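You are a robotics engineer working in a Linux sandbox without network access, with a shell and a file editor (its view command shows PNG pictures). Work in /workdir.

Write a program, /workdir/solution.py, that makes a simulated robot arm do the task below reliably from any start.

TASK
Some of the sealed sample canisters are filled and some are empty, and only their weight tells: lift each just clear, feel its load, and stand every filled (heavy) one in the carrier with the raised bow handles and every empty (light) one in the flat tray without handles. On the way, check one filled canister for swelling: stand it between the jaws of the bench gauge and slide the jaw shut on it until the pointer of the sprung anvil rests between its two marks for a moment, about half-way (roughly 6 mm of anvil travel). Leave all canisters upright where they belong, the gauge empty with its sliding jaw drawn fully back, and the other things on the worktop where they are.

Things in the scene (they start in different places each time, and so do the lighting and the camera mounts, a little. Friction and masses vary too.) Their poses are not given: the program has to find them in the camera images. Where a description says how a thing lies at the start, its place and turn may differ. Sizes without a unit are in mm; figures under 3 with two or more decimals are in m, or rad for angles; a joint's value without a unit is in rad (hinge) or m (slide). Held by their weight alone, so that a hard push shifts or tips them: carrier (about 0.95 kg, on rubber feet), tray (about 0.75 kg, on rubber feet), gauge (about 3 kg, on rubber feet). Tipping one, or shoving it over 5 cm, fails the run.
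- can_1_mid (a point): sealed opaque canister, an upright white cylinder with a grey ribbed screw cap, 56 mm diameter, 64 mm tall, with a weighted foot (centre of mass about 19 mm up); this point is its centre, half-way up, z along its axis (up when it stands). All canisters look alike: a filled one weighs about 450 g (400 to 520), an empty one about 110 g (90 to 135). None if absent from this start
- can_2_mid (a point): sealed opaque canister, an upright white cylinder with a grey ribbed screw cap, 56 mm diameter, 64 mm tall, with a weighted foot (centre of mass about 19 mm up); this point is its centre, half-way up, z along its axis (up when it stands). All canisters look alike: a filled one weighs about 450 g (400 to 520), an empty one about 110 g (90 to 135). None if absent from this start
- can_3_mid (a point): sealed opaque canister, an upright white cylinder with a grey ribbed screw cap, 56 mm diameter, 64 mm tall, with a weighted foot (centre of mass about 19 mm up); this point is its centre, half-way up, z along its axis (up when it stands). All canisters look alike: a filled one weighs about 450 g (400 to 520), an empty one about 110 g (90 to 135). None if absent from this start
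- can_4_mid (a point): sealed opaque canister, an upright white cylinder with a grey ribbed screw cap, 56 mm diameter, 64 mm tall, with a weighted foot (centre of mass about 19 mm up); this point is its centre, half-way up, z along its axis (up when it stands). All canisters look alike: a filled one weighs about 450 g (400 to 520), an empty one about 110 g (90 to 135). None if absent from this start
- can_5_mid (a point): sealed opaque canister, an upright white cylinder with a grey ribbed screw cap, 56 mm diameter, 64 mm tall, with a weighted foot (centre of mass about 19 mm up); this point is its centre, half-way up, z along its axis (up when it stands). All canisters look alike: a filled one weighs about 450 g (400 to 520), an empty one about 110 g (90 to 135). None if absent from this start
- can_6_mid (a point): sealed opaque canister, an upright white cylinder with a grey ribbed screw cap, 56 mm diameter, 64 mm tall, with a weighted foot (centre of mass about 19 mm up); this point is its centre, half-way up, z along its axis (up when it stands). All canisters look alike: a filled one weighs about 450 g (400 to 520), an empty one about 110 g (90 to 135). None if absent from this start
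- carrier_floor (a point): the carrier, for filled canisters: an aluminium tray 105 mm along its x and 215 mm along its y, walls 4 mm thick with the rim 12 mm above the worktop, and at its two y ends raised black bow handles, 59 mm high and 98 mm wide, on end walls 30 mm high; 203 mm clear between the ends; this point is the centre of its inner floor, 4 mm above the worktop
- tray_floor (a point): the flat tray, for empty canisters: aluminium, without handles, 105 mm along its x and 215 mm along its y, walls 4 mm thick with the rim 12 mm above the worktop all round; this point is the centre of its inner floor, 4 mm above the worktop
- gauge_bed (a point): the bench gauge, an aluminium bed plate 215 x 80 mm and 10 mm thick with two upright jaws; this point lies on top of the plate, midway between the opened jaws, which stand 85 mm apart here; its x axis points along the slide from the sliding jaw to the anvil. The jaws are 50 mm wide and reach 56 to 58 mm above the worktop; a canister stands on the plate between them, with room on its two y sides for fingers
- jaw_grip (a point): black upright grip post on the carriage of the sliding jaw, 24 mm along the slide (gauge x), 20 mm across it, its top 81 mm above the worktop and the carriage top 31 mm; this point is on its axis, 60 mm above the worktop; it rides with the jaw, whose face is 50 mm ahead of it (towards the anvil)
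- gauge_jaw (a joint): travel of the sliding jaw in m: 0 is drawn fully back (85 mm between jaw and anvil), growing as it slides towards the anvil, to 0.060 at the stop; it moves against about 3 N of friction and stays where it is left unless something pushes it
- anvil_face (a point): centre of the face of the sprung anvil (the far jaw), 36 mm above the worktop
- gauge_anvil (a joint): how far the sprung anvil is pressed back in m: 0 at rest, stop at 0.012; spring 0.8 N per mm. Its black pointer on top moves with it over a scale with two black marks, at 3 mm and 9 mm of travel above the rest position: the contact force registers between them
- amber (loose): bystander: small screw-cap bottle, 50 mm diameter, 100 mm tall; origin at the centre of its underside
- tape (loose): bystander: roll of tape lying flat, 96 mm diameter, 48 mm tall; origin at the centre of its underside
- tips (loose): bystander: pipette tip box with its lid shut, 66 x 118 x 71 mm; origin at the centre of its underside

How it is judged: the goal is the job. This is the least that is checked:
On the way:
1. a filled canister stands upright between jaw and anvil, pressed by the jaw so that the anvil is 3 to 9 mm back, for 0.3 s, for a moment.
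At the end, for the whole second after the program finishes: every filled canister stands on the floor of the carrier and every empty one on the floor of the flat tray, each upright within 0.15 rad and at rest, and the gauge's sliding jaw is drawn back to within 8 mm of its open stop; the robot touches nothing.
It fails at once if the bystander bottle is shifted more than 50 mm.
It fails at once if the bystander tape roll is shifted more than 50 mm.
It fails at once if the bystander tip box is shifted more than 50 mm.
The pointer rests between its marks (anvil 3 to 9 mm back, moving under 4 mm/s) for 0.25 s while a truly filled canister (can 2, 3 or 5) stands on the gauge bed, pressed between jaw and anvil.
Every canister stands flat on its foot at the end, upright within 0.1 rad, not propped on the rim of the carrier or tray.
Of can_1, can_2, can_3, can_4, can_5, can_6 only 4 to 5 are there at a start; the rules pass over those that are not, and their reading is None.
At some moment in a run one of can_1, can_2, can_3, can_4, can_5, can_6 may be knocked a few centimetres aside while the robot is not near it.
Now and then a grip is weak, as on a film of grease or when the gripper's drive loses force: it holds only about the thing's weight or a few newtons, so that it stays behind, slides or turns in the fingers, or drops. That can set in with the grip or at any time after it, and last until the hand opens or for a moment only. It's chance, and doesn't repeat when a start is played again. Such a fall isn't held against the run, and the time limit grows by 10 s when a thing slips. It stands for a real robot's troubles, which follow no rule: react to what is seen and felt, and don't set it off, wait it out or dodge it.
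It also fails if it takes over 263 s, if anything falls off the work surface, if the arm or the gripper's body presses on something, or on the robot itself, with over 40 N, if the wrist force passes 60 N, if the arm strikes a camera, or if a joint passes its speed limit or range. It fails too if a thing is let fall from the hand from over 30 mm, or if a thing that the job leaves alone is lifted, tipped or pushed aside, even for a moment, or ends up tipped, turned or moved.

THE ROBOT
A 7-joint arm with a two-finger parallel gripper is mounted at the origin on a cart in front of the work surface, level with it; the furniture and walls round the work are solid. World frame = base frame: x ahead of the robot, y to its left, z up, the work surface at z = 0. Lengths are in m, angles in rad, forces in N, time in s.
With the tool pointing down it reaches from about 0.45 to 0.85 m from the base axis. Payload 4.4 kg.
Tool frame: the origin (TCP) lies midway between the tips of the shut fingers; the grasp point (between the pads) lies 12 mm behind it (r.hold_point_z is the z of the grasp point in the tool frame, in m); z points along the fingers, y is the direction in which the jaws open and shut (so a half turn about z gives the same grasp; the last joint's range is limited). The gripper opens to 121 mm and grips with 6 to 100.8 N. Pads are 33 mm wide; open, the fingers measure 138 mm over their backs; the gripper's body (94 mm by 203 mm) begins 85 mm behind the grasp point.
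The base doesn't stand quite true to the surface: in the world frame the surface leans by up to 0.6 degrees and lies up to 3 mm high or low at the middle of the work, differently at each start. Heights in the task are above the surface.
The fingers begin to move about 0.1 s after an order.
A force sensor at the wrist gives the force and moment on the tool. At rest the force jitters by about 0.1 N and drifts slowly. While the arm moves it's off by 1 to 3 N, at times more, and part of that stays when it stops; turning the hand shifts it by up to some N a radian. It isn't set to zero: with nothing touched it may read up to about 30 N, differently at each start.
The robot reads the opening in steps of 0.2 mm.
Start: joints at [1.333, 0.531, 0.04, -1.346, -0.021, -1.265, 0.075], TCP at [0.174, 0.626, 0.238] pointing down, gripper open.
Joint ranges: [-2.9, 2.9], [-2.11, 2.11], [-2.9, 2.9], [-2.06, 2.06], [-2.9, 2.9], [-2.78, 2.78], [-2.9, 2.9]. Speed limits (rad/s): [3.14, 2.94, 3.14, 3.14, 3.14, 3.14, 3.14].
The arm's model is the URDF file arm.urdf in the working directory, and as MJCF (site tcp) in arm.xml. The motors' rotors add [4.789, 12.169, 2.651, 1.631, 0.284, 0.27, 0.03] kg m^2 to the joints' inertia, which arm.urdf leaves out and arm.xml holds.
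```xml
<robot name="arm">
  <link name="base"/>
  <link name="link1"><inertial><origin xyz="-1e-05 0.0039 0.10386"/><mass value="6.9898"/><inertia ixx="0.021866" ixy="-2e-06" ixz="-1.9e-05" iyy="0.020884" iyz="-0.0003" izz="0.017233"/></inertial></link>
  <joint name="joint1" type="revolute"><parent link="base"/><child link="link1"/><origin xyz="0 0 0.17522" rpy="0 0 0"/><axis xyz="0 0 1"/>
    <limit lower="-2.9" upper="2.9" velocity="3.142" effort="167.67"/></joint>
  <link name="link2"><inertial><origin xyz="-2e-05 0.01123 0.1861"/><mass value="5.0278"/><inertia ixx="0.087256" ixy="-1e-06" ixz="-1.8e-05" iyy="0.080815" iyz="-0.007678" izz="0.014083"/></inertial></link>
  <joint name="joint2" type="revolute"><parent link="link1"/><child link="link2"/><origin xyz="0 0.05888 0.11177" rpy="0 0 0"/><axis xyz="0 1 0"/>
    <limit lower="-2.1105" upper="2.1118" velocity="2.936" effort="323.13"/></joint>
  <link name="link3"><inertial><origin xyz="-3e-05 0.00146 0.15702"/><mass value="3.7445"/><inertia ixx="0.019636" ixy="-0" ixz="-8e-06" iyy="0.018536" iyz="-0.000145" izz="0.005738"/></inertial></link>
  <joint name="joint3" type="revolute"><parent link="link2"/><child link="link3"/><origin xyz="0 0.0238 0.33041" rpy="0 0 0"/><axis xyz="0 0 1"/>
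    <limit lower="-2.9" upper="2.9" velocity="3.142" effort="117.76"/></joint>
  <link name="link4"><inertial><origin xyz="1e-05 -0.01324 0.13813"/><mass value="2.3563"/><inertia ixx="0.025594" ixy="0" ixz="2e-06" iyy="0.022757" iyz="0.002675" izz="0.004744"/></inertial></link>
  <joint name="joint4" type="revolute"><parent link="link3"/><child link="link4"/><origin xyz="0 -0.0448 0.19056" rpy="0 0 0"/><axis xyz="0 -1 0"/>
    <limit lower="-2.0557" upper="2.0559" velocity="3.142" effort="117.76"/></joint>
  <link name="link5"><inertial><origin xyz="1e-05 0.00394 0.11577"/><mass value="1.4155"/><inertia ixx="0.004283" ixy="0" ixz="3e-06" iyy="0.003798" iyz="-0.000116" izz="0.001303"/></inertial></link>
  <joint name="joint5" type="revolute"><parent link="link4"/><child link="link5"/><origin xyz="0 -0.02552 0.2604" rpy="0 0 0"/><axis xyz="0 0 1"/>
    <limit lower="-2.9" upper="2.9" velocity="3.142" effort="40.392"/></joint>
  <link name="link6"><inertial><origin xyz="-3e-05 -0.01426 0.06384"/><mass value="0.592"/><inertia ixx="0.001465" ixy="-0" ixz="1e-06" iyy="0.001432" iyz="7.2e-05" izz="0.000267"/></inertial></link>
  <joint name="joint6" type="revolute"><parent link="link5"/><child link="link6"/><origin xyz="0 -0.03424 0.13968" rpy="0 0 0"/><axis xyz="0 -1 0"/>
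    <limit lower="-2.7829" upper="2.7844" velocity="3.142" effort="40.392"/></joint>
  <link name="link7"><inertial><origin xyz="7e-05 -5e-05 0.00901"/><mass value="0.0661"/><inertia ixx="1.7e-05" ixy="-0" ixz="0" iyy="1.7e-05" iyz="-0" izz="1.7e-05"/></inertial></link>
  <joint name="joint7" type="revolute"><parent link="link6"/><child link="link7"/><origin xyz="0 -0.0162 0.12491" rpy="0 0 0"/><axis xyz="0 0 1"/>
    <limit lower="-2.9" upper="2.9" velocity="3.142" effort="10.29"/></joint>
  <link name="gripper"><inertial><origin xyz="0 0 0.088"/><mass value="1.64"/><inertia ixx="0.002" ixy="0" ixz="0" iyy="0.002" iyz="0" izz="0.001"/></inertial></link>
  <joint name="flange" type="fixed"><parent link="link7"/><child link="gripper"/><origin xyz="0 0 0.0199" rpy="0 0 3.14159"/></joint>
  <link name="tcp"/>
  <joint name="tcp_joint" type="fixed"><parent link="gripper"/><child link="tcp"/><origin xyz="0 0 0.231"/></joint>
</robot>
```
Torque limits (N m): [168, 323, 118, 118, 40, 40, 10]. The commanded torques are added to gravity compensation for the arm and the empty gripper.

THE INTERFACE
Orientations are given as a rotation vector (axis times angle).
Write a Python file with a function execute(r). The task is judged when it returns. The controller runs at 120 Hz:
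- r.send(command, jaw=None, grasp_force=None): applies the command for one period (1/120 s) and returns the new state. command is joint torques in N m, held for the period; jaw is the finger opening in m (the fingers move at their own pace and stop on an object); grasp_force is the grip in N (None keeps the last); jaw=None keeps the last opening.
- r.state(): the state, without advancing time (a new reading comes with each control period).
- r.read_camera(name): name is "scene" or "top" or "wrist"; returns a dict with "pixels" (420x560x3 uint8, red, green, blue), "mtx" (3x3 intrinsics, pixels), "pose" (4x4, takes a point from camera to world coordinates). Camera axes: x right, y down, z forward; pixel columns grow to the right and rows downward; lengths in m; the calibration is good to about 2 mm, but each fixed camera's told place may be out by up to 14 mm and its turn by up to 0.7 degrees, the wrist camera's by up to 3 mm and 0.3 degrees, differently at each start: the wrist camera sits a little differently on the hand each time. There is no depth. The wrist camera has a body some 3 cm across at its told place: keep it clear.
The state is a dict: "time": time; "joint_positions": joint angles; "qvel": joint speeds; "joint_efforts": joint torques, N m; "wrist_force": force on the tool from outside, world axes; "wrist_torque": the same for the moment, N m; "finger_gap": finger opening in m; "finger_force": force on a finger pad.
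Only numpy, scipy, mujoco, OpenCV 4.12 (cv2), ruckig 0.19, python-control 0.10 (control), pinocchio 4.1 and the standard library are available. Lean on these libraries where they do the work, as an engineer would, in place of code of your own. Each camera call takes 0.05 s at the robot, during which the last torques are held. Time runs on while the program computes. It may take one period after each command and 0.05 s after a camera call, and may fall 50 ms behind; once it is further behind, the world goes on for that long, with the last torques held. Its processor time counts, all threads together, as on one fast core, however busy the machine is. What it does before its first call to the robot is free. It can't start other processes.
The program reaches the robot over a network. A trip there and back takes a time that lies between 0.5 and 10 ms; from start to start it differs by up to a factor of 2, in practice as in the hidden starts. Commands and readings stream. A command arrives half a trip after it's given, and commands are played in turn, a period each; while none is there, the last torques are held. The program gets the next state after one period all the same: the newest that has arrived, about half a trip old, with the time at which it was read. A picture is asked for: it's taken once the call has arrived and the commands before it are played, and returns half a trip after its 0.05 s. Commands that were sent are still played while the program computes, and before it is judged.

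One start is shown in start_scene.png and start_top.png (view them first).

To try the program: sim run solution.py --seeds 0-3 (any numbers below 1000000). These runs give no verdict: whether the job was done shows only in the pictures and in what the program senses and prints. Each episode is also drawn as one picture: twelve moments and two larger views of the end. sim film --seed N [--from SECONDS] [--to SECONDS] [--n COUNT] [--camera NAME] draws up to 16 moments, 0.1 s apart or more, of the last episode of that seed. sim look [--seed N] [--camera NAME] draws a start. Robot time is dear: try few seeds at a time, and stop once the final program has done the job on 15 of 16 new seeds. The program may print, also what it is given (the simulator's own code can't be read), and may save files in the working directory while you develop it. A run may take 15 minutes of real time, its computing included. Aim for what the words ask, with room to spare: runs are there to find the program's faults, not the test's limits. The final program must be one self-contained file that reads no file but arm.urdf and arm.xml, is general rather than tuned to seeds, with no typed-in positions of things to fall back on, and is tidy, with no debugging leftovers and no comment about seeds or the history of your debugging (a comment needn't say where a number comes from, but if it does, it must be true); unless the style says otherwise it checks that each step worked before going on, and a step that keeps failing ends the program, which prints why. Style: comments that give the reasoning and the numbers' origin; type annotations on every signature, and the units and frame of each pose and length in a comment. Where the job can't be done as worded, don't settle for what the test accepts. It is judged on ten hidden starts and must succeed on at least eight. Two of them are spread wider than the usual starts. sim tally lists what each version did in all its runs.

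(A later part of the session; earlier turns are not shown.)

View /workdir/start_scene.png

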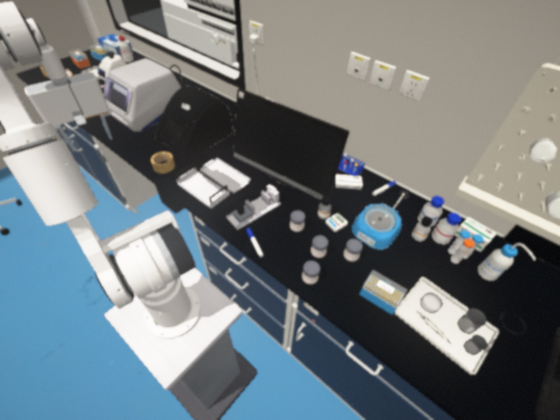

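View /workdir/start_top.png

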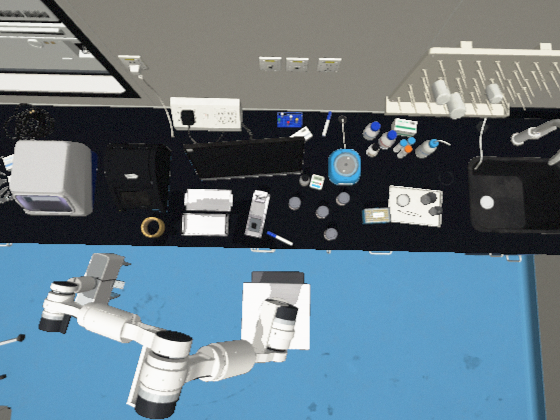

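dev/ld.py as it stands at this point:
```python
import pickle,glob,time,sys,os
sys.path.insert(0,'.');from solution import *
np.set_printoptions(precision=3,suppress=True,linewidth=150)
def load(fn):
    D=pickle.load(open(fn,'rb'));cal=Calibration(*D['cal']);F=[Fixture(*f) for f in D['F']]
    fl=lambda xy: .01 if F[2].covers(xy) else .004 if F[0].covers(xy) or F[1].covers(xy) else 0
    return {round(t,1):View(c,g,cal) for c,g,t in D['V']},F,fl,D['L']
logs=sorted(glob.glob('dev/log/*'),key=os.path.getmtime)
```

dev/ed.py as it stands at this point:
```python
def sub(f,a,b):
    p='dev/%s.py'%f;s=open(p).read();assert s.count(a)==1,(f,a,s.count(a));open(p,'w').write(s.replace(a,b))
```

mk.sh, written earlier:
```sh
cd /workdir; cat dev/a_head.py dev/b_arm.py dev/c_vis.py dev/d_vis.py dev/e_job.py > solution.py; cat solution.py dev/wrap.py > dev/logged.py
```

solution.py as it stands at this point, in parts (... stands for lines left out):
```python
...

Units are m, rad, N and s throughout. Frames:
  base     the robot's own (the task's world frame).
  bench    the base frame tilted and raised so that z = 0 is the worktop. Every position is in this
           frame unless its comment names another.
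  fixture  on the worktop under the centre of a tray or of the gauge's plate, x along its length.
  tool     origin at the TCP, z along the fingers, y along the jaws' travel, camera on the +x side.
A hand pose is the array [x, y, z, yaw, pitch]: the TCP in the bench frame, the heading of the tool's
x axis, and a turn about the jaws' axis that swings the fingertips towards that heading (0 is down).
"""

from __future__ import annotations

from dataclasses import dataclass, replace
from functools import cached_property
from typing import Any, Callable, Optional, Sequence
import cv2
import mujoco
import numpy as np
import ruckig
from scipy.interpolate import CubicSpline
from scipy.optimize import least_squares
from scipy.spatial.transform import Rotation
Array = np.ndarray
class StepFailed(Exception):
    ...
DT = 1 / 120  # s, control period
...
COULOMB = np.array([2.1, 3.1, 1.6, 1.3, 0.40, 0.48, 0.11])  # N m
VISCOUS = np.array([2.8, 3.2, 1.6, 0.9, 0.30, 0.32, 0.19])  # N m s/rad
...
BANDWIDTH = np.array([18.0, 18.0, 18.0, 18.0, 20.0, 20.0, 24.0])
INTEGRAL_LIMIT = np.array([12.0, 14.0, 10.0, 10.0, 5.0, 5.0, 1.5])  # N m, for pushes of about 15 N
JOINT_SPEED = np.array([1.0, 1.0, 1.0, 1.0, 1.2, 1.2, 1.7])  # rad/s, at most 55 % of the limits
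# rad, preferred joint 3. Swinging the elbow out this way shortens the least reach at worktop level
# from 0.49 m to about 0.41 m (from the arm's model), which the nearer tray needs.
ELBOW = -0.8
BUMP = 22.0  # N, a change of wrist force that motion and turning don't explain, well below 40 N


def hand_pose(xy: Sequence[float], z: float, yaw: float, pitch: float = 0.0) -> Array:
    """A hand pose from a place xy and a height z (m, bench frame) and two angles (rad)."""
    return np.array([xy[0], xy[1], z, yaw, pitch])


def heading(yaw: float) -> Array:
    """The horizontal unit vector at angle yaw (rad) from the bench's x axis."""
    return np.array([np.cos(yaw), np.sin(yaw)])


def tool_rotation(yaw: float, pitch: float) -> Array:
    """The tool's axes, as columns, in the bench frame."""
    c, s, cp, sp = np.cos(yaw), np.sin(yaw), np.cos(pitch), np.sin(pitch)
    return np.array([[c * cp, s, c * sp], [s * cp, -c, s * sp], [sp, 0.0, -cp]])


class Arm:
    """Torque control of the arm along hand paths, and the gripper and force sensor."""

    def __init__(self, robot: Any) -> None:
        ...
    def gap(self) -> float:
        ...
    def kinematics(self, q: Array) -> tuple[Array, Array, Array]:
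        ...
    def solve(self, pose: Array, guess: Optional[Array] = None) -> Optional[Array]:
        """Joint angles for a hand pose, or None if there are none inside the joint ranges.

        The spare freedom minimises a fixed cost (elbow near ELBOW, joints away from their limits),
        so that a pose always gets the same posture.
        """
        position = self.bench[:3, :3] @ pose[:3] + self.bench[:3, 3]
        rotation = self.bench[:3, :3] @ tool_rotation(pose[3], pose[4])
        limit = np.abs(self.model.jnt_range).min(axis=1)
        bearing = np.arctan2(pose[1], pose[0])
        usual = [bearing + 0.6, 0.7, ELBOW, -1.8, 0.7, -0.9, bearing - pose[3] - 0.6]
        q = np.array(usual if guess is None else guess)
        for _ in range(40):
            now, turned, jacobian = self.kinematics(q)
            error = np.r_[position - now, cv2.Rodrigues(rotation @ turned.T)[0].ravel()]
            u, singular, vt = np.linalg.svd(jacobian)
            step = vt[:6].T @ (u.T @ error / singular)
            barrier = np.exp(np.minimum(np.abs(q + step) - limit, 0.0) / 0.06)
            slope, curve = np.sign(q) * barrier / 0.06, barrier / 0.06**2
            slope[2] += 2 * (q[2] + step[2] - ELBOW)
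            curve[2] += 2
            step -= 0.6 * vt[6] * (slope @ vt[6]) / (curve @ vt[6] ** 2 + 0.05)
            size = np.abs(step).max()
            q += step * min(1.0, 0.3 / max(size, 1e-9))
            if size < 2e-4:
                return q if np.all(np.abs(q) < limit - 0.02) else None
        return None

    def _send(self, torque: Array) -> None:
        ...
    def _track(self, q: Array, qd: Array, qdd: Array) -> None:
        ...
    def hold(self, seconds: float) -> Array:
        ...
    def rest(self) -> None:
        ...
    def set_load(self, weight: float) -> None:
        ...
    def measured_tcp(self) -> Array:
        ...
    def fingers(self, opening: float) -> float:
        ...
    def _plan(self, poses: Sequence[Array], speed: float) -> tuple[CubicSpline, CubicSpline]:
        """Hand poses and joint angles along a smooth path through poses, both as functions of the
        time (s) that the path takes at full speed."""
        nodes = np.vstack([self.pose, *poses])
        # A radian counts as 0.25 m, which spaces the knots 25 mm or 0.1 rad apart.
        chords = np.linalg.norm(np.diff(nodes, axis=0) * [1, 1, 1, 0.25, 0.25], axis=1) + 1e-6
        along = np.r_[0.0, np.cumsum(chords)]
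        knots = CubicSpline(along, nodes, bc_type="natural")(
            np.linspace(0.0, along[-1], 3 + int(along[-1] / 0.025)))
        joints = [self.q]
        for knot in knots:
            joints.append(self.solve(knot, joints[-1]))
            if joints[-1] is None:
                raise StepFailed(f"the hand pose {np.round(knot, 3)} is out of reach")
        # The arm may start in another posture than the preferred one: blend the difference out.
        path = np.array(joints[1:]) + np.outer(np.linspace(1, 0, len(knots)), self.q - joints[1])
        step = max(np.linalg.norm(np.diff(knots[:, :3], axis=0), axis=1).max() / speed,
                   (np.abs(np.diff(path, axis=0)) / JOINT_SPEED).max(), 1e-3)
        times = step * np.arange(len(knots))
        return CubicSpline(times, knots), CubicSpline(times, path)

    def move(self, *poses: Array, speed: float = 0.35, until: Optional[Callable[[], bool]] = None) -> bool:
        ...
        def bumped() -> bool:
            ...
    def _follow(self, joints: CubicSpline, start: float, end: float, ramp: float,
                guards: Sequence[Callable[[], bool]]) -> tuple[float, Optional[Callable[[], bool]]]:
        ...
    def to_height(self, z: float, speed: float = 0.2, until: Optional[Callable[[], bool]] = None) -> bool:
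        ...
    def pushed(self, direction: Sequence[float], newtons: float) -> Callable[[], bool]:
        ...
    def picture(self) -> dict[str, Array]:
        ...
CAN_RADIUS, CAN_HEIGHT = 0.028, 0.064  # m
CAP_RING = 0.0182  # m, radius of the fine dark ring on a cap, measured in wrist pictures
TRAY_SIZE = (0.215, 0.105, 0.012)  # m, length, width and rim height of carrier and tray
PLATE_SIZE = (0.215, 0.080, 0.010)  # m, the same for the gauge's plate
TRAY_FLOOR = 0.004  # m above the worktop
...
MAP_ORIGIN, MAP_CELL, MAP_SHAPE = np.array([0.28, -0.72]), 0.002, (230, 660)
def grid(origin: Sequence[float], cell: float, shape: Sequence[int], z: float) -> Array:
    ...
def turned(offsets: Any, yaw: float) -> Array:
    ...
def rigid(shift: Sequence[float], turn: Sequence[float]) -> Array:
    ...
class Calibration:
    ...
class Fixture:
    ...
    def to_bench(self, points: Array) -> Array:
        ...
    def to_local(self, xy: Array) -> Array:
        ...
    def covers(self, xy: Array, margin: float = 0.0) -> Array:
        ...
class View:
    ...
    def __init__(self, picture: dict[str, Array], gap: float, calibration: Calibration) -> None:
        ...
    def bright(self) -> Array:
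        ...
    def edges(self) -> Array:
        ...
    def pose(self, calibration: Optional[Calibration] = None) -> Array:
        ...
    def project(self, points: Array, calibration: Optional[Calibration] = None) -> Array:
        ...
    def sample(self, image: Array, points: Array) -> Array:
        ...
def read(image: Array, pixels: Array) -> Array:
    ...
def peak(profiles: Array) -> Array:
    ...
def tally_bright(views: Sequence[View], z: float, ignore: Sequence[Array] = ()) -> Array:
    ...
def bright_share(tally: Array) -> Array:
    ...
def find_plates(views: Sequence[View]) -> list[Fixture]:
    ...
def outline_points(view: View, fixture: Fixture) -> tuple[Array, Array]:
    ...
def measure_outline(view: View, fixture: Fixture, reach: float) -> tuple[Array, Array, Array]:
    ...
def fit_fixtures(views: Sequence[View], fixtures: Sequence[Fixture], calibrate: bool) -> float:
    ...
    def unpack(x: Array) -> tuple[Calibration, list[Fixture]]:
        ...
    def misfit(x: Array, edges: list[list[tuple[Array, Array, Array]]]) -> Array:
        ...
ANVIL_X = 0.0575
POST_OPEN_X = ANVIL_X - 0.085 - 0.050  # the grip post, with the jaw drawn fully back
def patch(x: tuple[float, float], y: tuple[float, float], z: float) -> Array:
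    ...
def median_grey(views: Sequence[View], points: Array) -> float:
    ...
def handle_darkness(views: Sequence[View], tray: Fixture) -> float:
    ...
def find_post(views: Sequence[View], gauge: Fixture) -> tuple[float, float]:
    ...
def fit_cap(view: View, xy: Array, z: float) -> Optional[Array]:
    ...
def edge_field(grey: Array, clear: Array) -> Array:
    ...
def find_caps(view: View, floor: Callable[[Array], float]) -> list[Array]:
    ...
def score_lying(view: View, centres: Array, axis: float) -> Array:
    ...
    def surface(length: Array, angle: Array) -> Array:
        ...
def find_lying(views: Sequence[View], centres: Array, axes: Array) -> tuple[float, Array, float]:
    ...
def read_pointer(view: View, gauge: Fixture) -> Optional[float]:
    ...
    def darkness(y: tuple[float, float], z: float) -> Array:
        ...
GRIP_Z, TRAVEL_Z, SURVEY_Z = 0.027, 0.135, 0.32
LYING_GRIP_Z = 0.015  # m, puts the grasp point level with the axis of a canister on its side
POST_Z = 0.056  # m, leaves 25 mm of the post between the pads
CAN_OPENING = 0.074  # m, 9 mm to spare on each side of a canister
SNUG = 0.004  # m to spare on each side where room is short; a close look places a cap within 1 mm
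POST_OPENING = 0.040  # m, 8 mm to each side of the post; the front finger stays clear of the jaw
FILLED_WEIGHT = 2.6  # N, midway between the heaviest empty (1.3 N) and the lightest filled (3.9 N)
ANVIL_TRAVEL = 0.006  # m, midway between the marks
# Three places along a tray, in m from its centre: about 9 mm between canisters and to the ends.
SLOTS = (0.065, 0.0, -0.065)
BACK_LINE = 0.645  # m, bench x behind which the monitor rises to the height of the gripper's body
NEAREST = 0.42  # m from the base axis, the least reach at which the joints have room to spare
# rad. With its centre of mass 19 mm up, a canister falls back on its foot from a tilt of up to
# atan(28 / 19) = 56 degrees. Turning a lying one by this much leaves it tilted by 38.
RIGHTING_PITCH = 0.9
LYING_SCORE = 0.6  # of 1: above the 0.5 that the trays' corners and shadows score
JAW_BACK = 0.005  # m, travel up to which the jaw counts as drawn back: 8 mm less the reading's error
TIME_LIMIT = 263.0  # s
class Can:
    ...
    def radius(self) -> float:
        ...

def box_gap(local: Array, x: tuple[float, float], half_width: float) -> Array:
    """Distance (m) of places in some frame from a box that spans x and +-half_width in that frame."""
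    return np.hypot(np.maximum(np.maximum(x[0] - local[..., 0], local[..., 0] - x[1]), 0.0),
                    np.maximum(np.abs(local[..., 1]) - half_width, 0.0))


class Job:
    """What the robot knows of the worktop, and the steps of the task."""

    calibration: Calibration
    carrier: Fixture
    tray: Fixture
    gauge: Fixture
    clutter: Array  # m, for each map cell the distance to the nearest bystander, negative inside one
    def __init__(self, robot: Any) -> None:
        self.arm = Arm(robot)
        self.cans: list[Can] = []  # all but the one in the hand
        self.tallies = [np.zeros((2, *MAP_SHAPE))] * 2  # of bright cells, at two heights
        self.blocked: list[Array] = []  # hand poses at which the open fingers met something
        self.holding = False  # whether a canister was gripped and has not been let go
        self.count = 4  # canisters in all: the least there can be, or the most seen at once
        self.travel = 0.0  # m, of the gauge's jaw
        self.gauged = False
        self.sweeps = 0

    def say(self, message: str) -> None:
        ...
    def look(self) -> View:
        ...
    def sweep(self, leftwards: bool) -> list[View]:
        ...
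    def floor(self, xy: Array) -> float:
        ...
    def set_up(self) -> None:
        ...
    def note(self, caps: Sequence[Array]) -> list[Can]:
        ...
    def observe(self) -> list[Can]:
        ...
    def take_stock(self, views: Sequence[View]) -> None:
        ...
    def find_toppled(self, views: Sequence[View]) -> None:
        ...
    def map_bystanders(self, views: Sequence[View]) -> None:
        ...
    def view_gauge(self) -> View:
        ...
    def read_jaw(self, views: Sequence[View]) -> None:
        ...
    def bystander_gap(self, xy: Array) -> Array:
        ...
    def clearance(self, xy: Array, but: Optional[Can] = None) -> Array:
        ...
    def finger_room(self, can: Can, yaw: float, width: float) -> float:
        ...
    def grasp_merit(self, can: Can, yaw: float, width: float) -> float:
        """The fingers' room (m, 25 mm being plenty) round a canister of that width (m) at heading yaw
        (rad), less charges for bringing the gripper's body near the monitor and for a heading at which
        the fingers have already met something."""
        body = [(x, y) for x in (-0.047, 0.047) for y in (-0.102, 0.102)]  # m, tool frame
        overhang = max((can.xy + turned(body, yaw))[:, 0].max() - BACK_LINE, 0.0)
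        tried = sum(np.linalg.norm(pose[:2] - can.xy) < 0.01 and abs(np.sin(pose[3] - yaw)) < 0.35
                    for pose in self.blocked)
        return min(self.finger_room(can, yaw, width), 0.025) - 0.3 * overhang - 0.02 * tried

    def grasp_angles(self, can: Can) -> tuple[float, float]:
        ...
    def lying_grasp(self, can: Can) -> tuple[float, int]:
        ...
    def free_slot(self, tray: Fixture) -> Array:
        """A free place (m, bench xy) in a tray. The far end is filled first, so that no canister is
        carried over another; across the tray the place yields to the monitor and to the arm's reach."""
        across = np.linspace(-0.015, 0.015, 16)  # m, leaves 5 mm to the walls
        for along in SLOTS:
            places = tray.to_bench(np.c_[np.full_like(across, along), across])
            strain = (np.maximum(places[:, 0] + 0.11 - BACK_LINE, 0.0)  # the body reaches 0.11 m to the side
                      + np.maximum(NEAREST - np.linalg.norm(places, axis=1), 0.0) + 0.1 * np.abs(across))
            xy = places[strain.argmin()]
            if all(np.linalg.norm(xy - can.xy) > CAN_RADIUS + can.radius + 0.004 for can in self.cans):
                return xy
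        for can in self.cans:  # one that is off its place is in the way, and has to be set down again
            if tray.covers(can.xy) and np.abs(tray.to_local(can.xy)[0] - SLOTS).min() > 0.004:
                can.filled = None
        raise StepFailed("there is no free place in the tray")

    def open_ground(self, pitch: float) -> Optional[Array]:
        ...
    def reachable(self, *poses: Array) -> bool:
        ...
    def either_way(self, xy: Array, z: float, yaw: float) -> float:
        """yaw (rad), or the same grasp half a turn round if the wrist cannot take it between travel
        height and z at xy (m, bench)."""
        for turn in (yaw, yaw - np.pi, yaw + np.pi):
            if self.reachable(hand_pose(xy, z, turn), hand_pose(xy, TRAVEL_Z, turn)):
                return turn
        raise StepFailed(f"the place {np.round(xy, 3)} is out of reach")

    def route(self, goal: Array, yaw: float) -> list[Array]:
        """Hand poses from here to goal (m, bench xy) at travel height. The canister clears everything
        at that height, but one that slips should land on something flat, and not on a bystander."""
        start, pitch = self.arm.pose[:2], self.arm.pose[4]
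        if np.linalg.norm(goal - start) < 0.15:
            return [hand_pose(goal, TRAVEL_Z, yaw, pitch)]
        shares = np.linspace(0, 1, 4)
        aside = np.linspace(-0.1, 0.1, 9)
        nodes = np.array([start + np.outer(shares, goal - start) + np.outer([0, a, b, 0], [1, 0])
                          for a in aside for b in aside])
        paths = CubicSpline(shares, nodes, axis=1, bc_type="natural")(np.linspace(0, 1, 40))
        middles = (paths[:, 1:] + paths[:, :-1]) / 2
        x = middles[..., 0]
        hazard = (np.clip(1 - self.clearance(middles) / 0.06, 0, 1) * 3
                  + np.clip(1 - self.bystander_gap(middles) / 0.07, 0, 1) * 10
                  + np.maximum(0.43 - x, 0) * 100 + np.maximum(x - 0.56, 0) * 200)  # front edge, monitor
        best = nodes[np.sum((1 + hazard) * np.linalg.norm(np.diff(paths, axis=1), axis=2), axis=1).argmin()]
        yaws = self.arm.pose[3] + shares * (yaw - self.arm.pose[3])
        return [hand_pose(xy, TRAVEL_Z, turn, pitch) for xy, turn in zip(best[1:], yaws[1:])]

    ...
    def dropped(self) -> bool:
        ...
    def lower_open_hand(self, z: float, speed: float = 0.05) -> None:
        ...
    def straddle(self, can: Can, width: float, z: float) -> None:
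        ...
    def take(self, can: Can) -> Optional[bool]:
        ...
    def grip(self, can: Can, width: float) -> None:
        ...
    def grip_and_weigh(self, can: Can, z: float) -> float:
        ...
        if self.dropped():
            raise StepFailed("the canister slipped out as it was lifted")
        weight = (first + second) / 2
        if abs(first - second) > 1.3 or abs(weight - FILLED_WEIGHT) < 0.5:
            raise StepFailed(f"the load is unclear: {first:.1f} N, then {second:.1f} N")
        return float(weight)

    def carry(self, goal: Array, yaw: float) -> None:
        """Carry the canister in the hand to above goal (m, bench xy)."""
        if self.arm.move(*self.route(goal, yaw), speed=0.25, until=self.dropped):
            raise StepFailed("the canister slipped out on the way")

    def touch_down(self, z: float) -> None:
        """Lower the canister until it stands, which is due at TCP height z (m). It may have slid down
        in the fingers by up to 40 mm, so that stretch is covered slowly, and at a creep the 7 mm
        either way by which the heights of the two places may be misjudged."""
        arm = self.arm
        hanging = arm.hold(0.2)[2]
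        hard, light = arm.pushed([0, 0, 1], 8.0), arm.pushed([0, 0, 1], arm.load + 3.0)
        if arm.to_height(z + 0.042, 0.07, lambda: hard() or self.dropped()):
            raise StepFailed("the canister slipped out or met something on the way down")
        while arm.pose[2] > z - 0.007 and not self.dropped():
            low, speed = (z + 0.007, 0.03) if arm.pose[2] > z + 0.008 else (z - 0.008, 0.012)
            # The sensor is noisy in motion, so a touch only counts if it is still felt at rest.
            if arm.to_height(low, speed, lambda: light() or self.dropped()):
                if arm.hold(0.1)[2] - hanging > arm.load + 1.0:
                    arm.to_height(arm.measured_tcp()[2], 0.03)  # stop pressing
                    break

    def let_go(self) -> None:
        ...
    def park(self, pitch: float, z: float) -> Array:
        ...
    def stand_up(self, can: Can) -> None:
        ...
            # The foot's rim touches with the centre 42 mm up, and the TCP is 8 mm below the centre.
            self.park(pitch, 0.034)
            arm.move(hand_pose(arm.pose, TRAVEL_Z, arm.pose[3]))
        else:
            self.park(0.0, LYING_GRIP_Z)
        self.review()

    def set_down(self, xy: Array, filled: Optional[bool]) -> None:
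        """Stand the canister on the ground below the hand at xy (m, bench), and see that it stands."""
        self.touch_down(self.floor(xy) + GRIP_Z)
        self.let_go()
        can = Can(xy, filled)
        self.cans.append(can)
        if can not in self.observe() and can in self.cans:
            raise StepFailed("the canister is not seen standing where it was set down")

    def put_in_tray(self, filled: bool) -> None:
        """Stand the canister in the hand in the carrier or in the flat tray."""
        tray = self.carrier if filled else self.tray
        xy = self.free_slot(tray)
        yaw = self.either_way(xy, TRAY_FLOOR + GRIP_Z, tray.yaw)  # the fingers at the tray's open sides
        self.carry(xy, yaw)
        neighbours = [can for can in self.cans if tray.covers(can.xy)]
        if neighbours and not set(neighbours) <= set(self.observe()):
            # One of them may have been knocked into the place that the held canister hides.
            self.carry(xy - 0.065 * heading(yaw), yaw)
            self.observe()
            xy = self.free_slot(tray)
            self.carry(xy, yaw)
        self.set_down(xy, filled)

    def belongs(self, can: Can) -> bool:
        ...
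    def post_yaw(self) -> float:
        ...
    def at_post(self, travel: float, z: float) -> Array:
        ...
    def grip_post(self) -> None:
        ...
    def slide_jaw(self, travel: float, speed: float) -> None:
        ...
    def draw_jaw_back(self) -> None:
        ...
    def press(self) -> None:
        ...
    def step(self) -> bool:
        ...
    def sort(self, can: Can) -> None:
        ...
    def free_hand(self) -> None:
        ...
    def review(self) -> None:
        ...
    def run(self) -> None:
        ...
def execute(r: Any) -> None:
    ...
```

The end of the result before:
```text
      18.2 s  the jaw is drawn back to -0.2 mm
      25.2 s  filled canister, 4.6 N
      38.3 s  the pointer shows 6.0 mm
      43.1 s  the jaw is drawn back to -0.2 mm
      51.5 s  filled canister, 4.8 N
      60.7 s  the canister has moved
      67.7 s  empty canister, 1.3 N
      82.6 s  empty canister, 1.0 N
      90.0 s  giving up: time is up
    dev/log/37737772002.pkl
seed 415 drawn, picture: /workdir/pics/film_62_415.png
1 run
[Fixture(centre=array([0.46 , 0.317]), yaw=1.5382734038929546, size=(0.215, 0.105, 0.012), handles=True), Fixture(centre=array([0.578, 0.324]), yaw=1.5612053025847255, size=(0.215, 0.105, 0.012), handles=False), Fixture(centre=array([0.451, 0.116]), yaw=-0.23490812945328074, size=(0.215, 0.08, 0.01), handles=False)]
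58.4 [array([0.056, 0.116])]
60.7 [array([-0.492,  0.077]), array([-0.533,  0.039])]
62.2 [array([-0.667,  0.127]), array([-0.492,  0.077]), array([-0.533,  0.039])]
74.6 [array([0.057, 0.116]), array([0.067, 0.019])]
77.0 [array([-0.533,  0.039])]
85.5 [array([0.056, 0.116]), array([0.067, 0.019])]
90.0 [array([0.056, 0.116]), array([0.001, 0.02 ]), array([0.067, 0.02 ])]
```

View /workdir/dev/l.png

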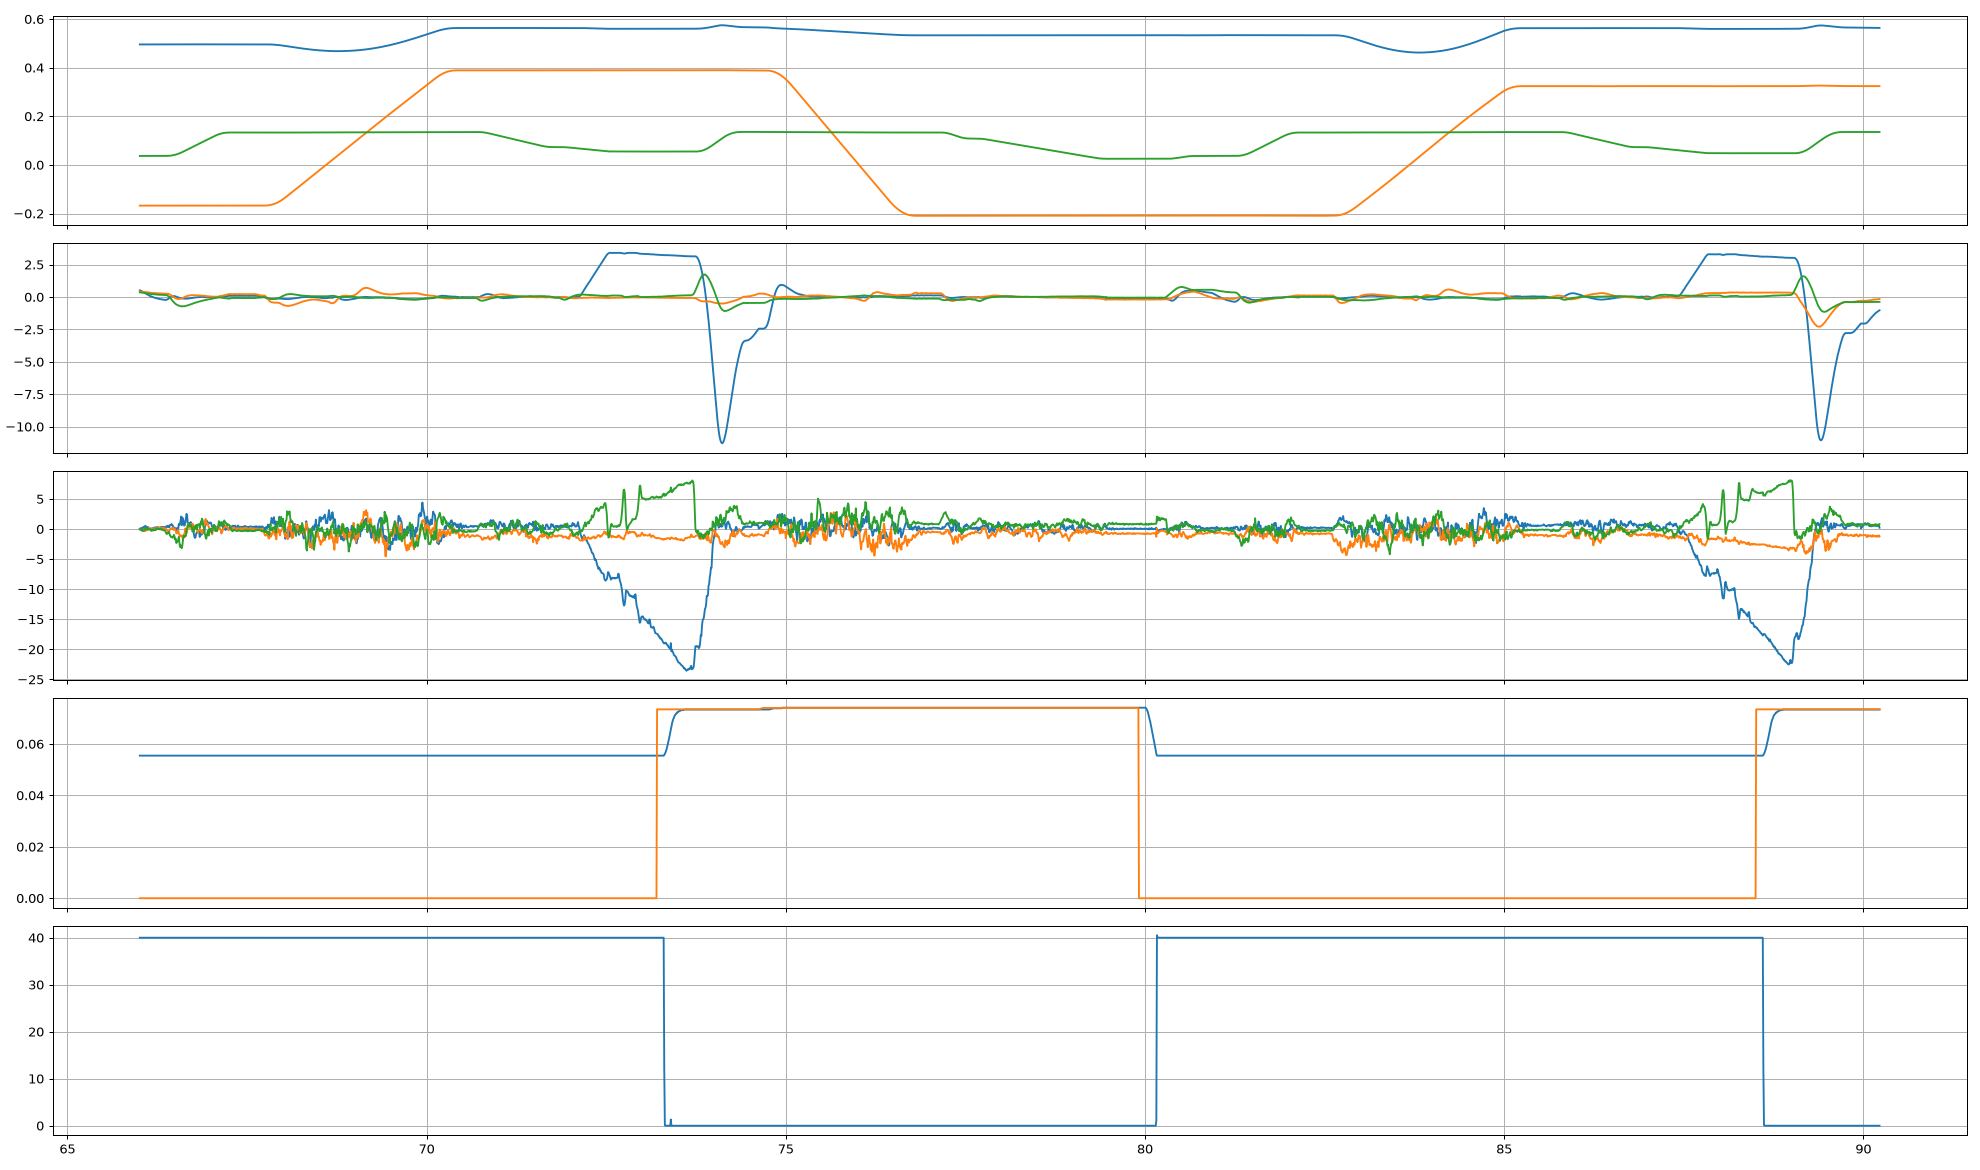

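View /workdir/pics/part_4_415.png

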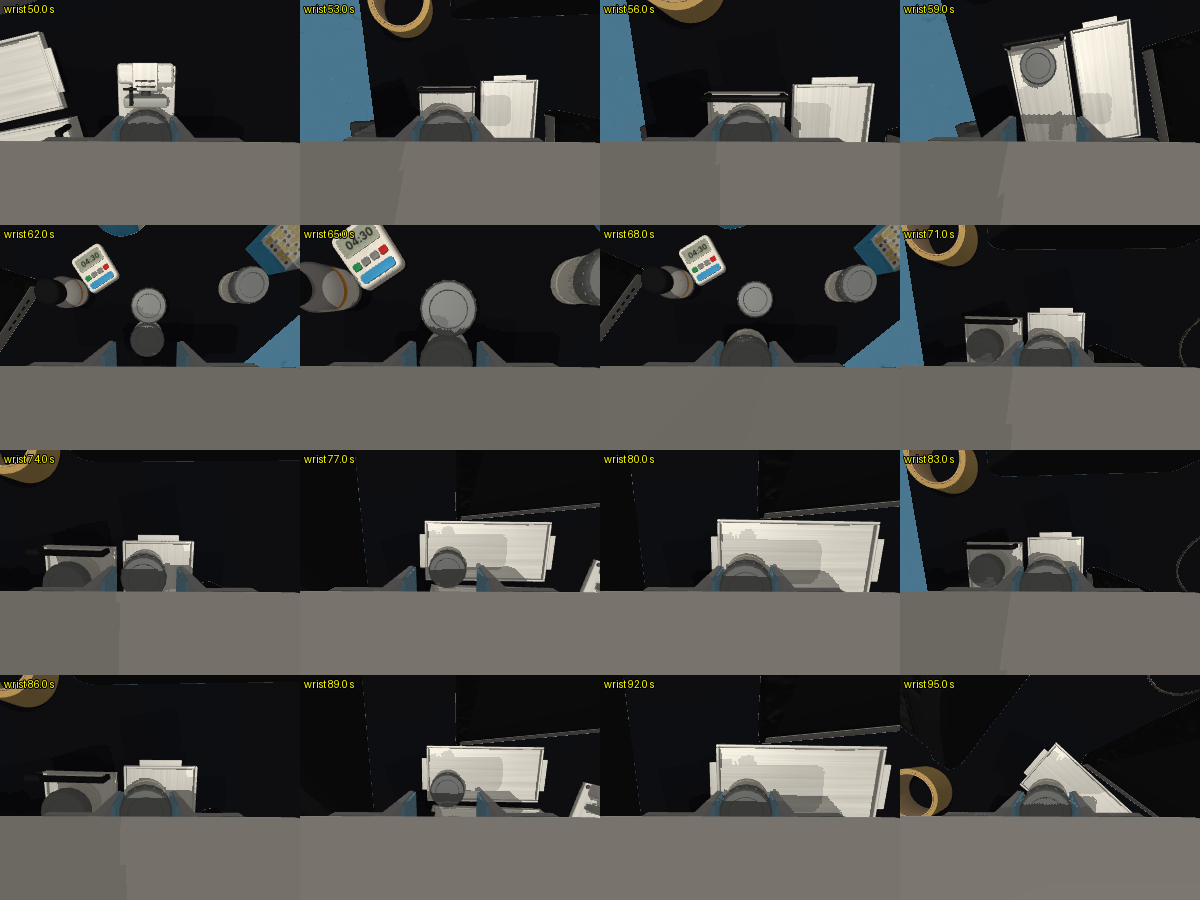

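```bash
cd /workdir && cat > dev/t16.py <<'EOF'
from ld import *
m=mujoco.MjModel.from_xml_path('arm.xml');d=mujoco.MjData(m)
V,F,fl,L=load(logs[-1]); B=np.linalg.inv(list(V.values())[0].calibration.bench)
def corner(q):
    d.qpos[:]=q;mujoco.mj_kinematics(m,d);R=d.site_xmat[0].reshape(3,3);p=d.site_xpos[0]
    return (B@np.r_[p,1])[:3],(B@np.r_[p+R@[0,0.1015,-0.097],1])[:3]
for t in [*np.arange(71.9,72.7,.1),*np.arange(87.3,88,.1)]:
    l=L[np.searchsorted(L[:,0],t)]; print(round(t,1),*[1e3*c for c in corner(l[8:15])],l[15:18]-L[0,15:18])
print(sorted({(round(max(f.centre[0] for f in load(fn)[1][:2]),3)) for fn in logs if len(load(fn)[1])>2}))
# lateral and vertical force at every release
for fn in logs:
    L=load(fn)[3]; out=[]
    for i in np.flatnonzero((L[1:,23]>0.07)&(L[:-1,23]==0)&(L[1:,21]>0.05)&(L[1:,21]<0.06)):
        ref=L[i-420:i-380,15:18].mean(0); w=L[i-150:i,15:18]-ref
        out.append('%.1f/%.1f'%(np.linalg.norm(w[-60:,:2],axis=1).max(),w[:,2].max()))
    print(fn[-10:],*out)
# monitor's lower edge, in the first survey views of several starts
ims=[]
for fn in logs[1:]:
    V,F,fl,L=load(fn)
    if len(F)<3 or any(np.allclose(F[2].centre,c,atol=.005) for c,_ in ims): continue
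    v=list(V.values())[1]; im=v.sample(v.colour,grid((0.55,-0.05),0.001,(180,520),0.07)); ims.append((F[2].centre,np.clip(im*2,0,255)[::-1,::-1,::-1]))
ims=[i for _,i in ims][:9]; ims+=[ims[0]*0]*(-len(ims)%3)
cv2.imwrite('dev/z.png',np.vstack([np.hstack(ims[k:k+3]) for k in range(0,len(ims),3)]))
EOF
python dev/t16.py
```

View /workdir/dev/z.png

```text
71.9 [563.84  389.552  72.95 ] [665.364 388.558 169.919] [-0.195 -0.487 -0.637]
72.0 [563.881 389.644  70.828] [665.387 388.636 167.816] [ 0.016  0.128 -1.155]
72.1 [563.809 389.657  67.65 ] [665.309 388.686 164.644] [ 0.358 -0.442 -1.682]
72.2 [563.217 389.616  64.636] [664.849 388.618 161.492] [-1.712 -0.736 -0.245]
72.3 [562.362 389.604  61.658] [664.191 388.563 158.306] [-4.378 -0.443  1.361]
72.4 [561.513 389.614  58.719] [663.536 388.519 155.163] [-6.896 -0.052  2.182]
72.5 [560.648 389.627  55.758] [662.869 388.473 151.991] [-8.965  0.059  2.509]
72.6 [560.428 389.631  55.154] [662.704 388.449 151.328] [-8.679 -0.221 -0.466]
87.3 [563.185 324.579  63.907] [664.687 323.605 160.9  ] [ 0.221 -0.587 -1.064]
87.4 [563.165 324.638  60.958] [664.663 323.683 157.956] [ 0.116 -0.283 -1.743]
87.5 [562.644 324.608  57.956] [664.264 323.711 154.826] [-0.914 -0.457  0.185]
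87.6 [561.82  324.509  54.971] [663.635 323.678 151.636] [-3.214 -0.042  0.721]
87.7 [560.976 324.4    51.979] [662.99  323.636 148.435] [-5.681 -0.582  1.612]
87.8 [560.13  324.283  49.006] [662.343 323.577 145.252] [-8.296 -1.765  2.128]
87.9 [559.914 324.273  48.399] [662.18  323.566 144.589] [-7.867 -0.728 -0.348]
88.0 [559.908 324.26   48.379] [662.173 323.554 144.57 ] [-8.412 -0.654  0.413]
[np.float64(0.506), np.float64(0.52), np.float64(0.525), np.float64(0.532), np.float64(0.535), np.float64(0.539), np.float64(0.545), np.float64(0.562), np.float64(0.571), np.float64(0.578)]
925948.pkl 6.0/33.0 6.2/32.7 6.6/38.3 5.1/38.0 6.6/40.4
340099.pkl 5.6/20.2 2.7/14.4 3.8/14.3 3.2/14.3 3.5/14.4
882332.pkl 2.7/12.8 2.8/15.1 3.8/15.9 3.0/15.7 2.9/13.0
593463.pkl 3.1/14.6 4.1/13.7 3.2/13.8 3.6/15.4 4.6/17.0 3.2/16.7 1.4/12.1
527992.pkl 2.9/10.8 2.6/14.1 2.5/13.6 2.3/14.6 3.1/14.5 6.8/37.2
301749.pkl
568128.pkl 2.1/12.7 3.7/14.7
569117.pkl 0.8/3.1 3.6/14.6 1.9/4.5
430239.pkl 3.1/12.8 3.9/14.2 2.2/4.6 2.3/8.2 8.9/28.3 3.4/13.3 3.2/13.1
489420.pkl 2.8/13.3 3.0/14.8 2.7/15.1 2.8/13.3 2.4/9.1 2.8/11.9 2.1/12.7 3.1/14.2 0.9/5.8 2.5/13.9 3.8/14.8
259531.pkl
717996.pkl
092342.pkl 2.8/11.8 3.0/13.4 2.3/13.1 2.5/13.4 3.7/15.1
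124505.pkl 2.5/12.9 2.0/9.0 4.0/22.6 1.6/4.7 6.0/31.8 2.1/6.6
361292.pkl 3.9/17.0 2.8/13.9 2.9/16.5 2.1/10.8 5.1/33.4 1.9/7.2
163644.pkl
558900.pkl 1.8/10.5 3.0/15.9 3.3/18.2 4.1/14.2 3.5/17.1
943587.pkl
782017.pkl 2.7/16.1 4.2/15.9 3.0/13.9 1.6/20.5 3.2/17.0
772002.pkl 2.8/18.1 2.8/17.2 18.1/8.0 17.7/8.4
[ WARN:0@17.513] global loadsave.cpp:1063 imwrite_ Unsupported depth image for selected encoder is fallbacked to CV_8U.
```

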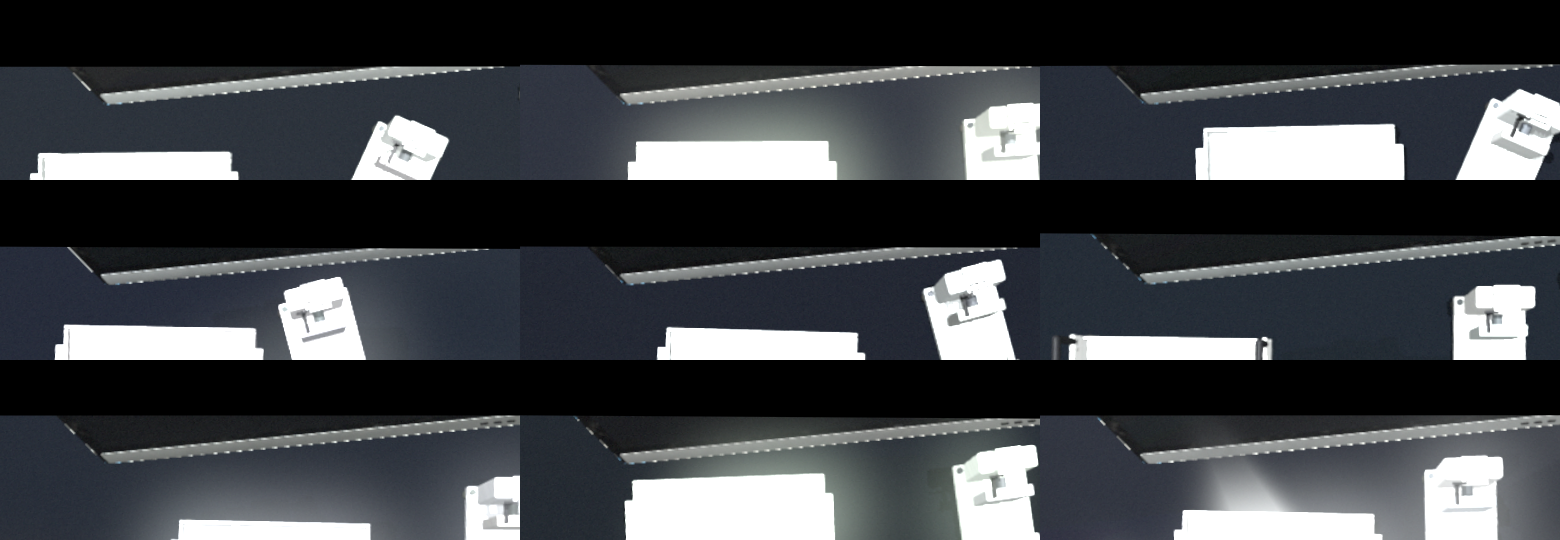

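```bash
cd /workdir && cp solution.py dev/solution_v3.py && cat > dev/e7.py <<'EOF'
from ed import sub
sub('a_head','''A hand pose is the array [x, y, z, yaw, pitch]: the TCP in the bench frame, the heading of the tool's
x axis, and a turn about the jaws' axis that swings the fingertips towards that heading (0 is down).
''','''A hand pose is the array [x, y, z, yaw, pitch, recline]: the TCP in the bench frame, the heading of
the tool's x axis, a turn about the jaws' axis that swings the fingertips towards that heading (0 is
down), and a turn about the bench's y axis that swings the wrist towards the robot.
''')
sub('b_arm','''def hand_pose(xy: Sequence[float], z: float, yaw: float, pitch: float = 0.0) -> Array:
    """A hand pose from a place xy and a height z (m, bench frame) and two angles (rad)."""
    return np.array([xy[0], xy[1], z, yaw, pitch])''','''def hand_pose(xy: Sequence[float], z: float, yaw: float, pitch: float = 0.0, recline: float = 0.0) -> Array:
    """A hand pose from a place xy and a height z (m, bench frame) and three angles (rad)."""
    return np.array([xy[0], xy[1], z, yaw, pitch, recline])''')
sub('b_arm','''def tool_rotation(yaw: float, pitch: float) -> Array:
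    """The tool's axes, as columns, in the bench frame."""
    c, s, cp, sp = np.cos(yaw), np.sin(yaw), np.cos(pitch), np.sin(pitch)
    return np.array([[c * cp, s, c * sp], [s * cp, -c, s * sp], [sp, 0.0, -cp]])''','''def tool_rotation(yaw: float, pitch: float, recline: float) -> Array:
    """The tool's axes, as columns, in the bench frame, from a hand pose's angles (rad)."""
    return Rotation.from_euler("yzy", [-pitch, yaw, -recline]).as_matrix() * [1, -1, -1]''')
sub('b_arm','tool_rotation(pose[3], pose[4])','tool_rotation(*pose[3:])')
sub('b_arm','[1, 1, 1, 0.25, 0.25]','[1, 1, 1, 0.25, 0.25, 0.25]')
sub('e_job','''BACK_LINE = 0.645  # m, bench x behind which the monitor rises to the height of the gripper's body
''','''# m, bench x. The monitor is fixed furniture behind the trays. At the height of the gripper's body when
# it grips, its face is at 0.657 (found by touch), and it leans back by a fifth of its height.
BACK_LINE = 0.65
''')
sub('e_job','''class Job:
''','''def overhang(xy: Array, yaw: float) -> float:
    """How far (m) the gripper's body passes BACK_LINE with the upright hand over xy (m, bench) at yaw (rad)."""
    return max(float(xy[0] + 0.047 * abs(np.cos(yaw)) + 0.102 * abs(np.sin(yaw))) - BACK_LINE, 0.0)


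class Job:
''')
sub('e_job','''        body = [(x, y) for x in (-0.047, 0.047) for y in (-0.102, 0.102)]  # m, tool frame
        overhang = max((can.xy + turned(body, yaw))[:, 0].max() - BACK_LINE, 0.0)
''','''        charge = 1.5 if self.floor(can.xy) else 0.3  # away from the fixtures there is more room at the back
''')
sub('e_job','- 0.3 * overhang - 0.02 * tried','- charge * overhang(can.xy, yaw) - 0.02 * tried')
sub('e_job','''        across = np.linspace(-0.015, 0.015, 16)  # m, leaves 5 mm to the walls''','''        across = np.linspace(-0.013, 0.013, 13)  # m, leaves 7 mm to the walls''')
sub('e_job','''    def route(self, goal: Array, yaw: float) -> list[Array]:
        """Hand poses from here to goal (m, bench xy) at travel height. The canister clears everything
        at that height, but one that slips should land on something flat, and not on a bystander."""
        start, pitch = self.arm.pose[:2], self.arm.pose[4]
        if np.linalg.norm(goal - start) < 0.15:
            return [hand_pose(goal, TRAVEL_Z, yaw, pitch)]
''','''    def route(self, goal: Array, yaw: float, recline: float) -> list[Array]:
        """Hand poses at travel height from here to goal (m, bench xy) and two angles (rad). The canister
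        clears everything, but one that slips should land on something flat, and not on a bystander."""
        start, angles = self.arm.pose[:2], np.array([yaw, self.arm.pose[4], recline])
        if np.linalg.norm(goal - start) < 0.15:
            return [hand_pose(goal, TRAVEL_Z, *angles)]
''')
sub('e_job','''        yaws = self.arm.pose[3] + shares * (yaw - self.arm.pose[3])
        return [hand_pose(xy, TRAVEL_Z, turn, pitch) for xy, turn in zip(best[1:], yaws[1:])]
''','''        turns = np.linspace(self.arm.pose[3:], angles, len(shares))
        return [hand_pose(xy, TRAVEL_Z, *turn) for xy, turn in zip(best[1:], turns[1:])]
''')
sub('e_job','''    def carry(self, goal: Array, yaw: float) -> None:
        """Carry the canister in the hand to above goal (m, bench xy)."""
        if self.arm.move(*self.route(goal, yaw), speed''','''    def carry(self, goal: Array, yaw: float, recline: float = 0.0) -> None:
        """Carry the canister in the hand to above goal (m, bench xy), arriving at these angles (rad).
        A reclined one will touch down and rock upright on its near rim, which the hand allows for."""
        shift = GRIP_Z * np.sin(recline) + CAN_RADIUS * (1 - np.cos(recline))
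        if self.arm.move(*self.route(goal - [shift, 0.0], yaw, recline), speed''')
sub('e_job','''        hanging = arm.hold(0.2)[2]
        hard, light = arm.pushed([0, 0, 1], 8.0), arm.pushed([0, 0, 1], arm.load + 3.0)
        if arm.to_height(z + 0.042, 0.07, lambda: hard() or self.dropped()):
''','''        hanging = arm.hold(0.2)
        hard, light = arm.pushed([0, 0, 1], 8.0), arm.pushed([0, 0, 1], arm.load + 3.0)
        aside = arm.pushed([-1, 0, 0], 7.0)  # as by the furniture at the back
        if arm.to_height(z + 0.042, 0.07, lambda: hard() or aside() or self.dropped()):
''')
sub('e_job','''            if arm.to_height(low, speed, lambda: light() or self.dropped()):
                if arm.hold(0.1)[2] - hanging > arm.load + 1.0:
''','''            if arm.to_height(low, speed, lambda: light() or aside() or self.dropped()):
                felt = arm.hold(0.1) - hanging
                if np.linalg.norm(felt[:2]) > max(5.0, felt[2]):  # the ground would push mostly upwards
                    self.shyness += 0.01
                    raise StepFailed("the hand was pushed aside on the way down")
                if felt[2] > arm.load + 1.0:
''')
sub('e_job','''        self.sweeps = 0
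''','''        self.sweeps = 0
        self.shyness = 0.0  # m of extra room to keep at the back, after brushing against something
''')
sub('e_job','''    def set_down(self, xy: Array, filled: Optional[bool]) -> None:
        """Stand the canister on the ground below the hand at xy (m, bench), and see that it stands."""
        self.touch_down(self.floor(xy) + GRIP_Z)
        self.let_go()
        can = Can(xy, filled)
        self.cans.append(can)
        if can not in self.observe() and can in self.cans:
            raise StepFailed("the canister is not seen standing where it was set down")
''','''    def set_down(self, xy: Array, filled: bool) -> Can:
        """Stand the canister on the ground below the hand at xy (m, bench), and see that it stands."""
        recline = self.arm.pose[5]
        self.touch_down(self.floor(xy) + GRIP_Z * np.cos(recline) + CAN_RADIUS * np.sin(recline))
        self.let_go()
        can = Can(xy, filled)
        self.cans.append(can)
        if can not in self.observe():
            raise StepFailed("the canister is not seen standing where it was set down")
        return can
''')
sub('e_job','''        self.carry(xy, yaw)
        neighbours''','''        # Reclining the hand gains 0.15 m/rad of room at the monitor: the body's lower edge, 0.124 m above
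        # the canister's foot, swings forwards and rises. 0.3 rad is far from the 0.97 at which it topples.
        far_end = max((tray.to_bench([along, tray.to_local(xy)[1]]) for along in SLOTS), key=lambda end: end[0])
        recline = min(overhang(far_end + [self.shyness, 0.0], yaw) / 0.15, 0.3)
        self.carry(xy, yaw, recline)
        neighbours''')
sub('e_job','''            self.carry(xy - 0.065 * heading(yaw), yaw)
            self.observe()
            xy = self.free_slot(tray)
            self.carry(xy, yaw)
        self.set_down(xy, filled)
''','''            self.carry(xy - 0.065 * heading(yaw), yaw, recline)
            self.observe()
            xy = self.free_slot(tray)
            self.carry(xy, yaw, recline)
        if not self.belongs(self.set_down(xy, filled)):
            raise StepFailed("the canister stands against the tray's wall")
''')
sub('e_job','''        far_end = max((tray.to_bench([along, tray.to_local(xy)[1]]) for along in SLOTS), key=lambda end: end[0])
        recline = min(overhang(far_end + [self.shyness, 0.0], yaw) / 0.15, 0.3)
''','''        recline = min(overhang(xy + [self.shyness, 0.0], yaw) / 0.15, 0.3)
''')
EOF
python dev/e7.py && sh dev/mk.sh && awk 'length>120' solution.py; grep -n "pose\[3:\]\|pose\[4\]" solution.py | wc -l; python - <<'EOF'
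import numpy as np, solution as s
for yaw,p in ((.3,.5),(-2,-.2),(1.57,0)):
    c,si,cp,sp=np.cos(yaw),np.sin(yaw),np.cos(p),np.sin(p)
    print(np.abs(s.tool_rotation(yaw,p,0)-np.array([[c*cp,si,c*sp],[si*cp,-c,si*sp],[sp,0,-cp]])).max())
print(s.tool_rotation(1.57,0,.2)[:,2])
class R:
    def state(self): return dict(joint_positions=np.array([1.333,0.531,0.04,-1.346,-0.021,-1.265,0.075]),finger_gap=.1,wrist_force=np.zeros(3))
a=s.Arm(R())
print([a.solve(s.hand_pose((x,y),z,yaw,0,r)) is not None for x,r in((.555,.1),(.58,.25),(.6,.3)) for y in (.1,.42) for z in (.03,.135) for yaw in (1.35,1.8)])
EOF
```

```text
10
3.3306690738754696e-16
2.220446049250313e-16
1.1102230246251565e-16
[ 1.98669331e-01  1.38777878e-17 -9.80066578e-01]
[True, True, True, True, True, True, True, True, True, True, True, True, True, True, True, True, True, True, True, True, True, True, True, True]
```

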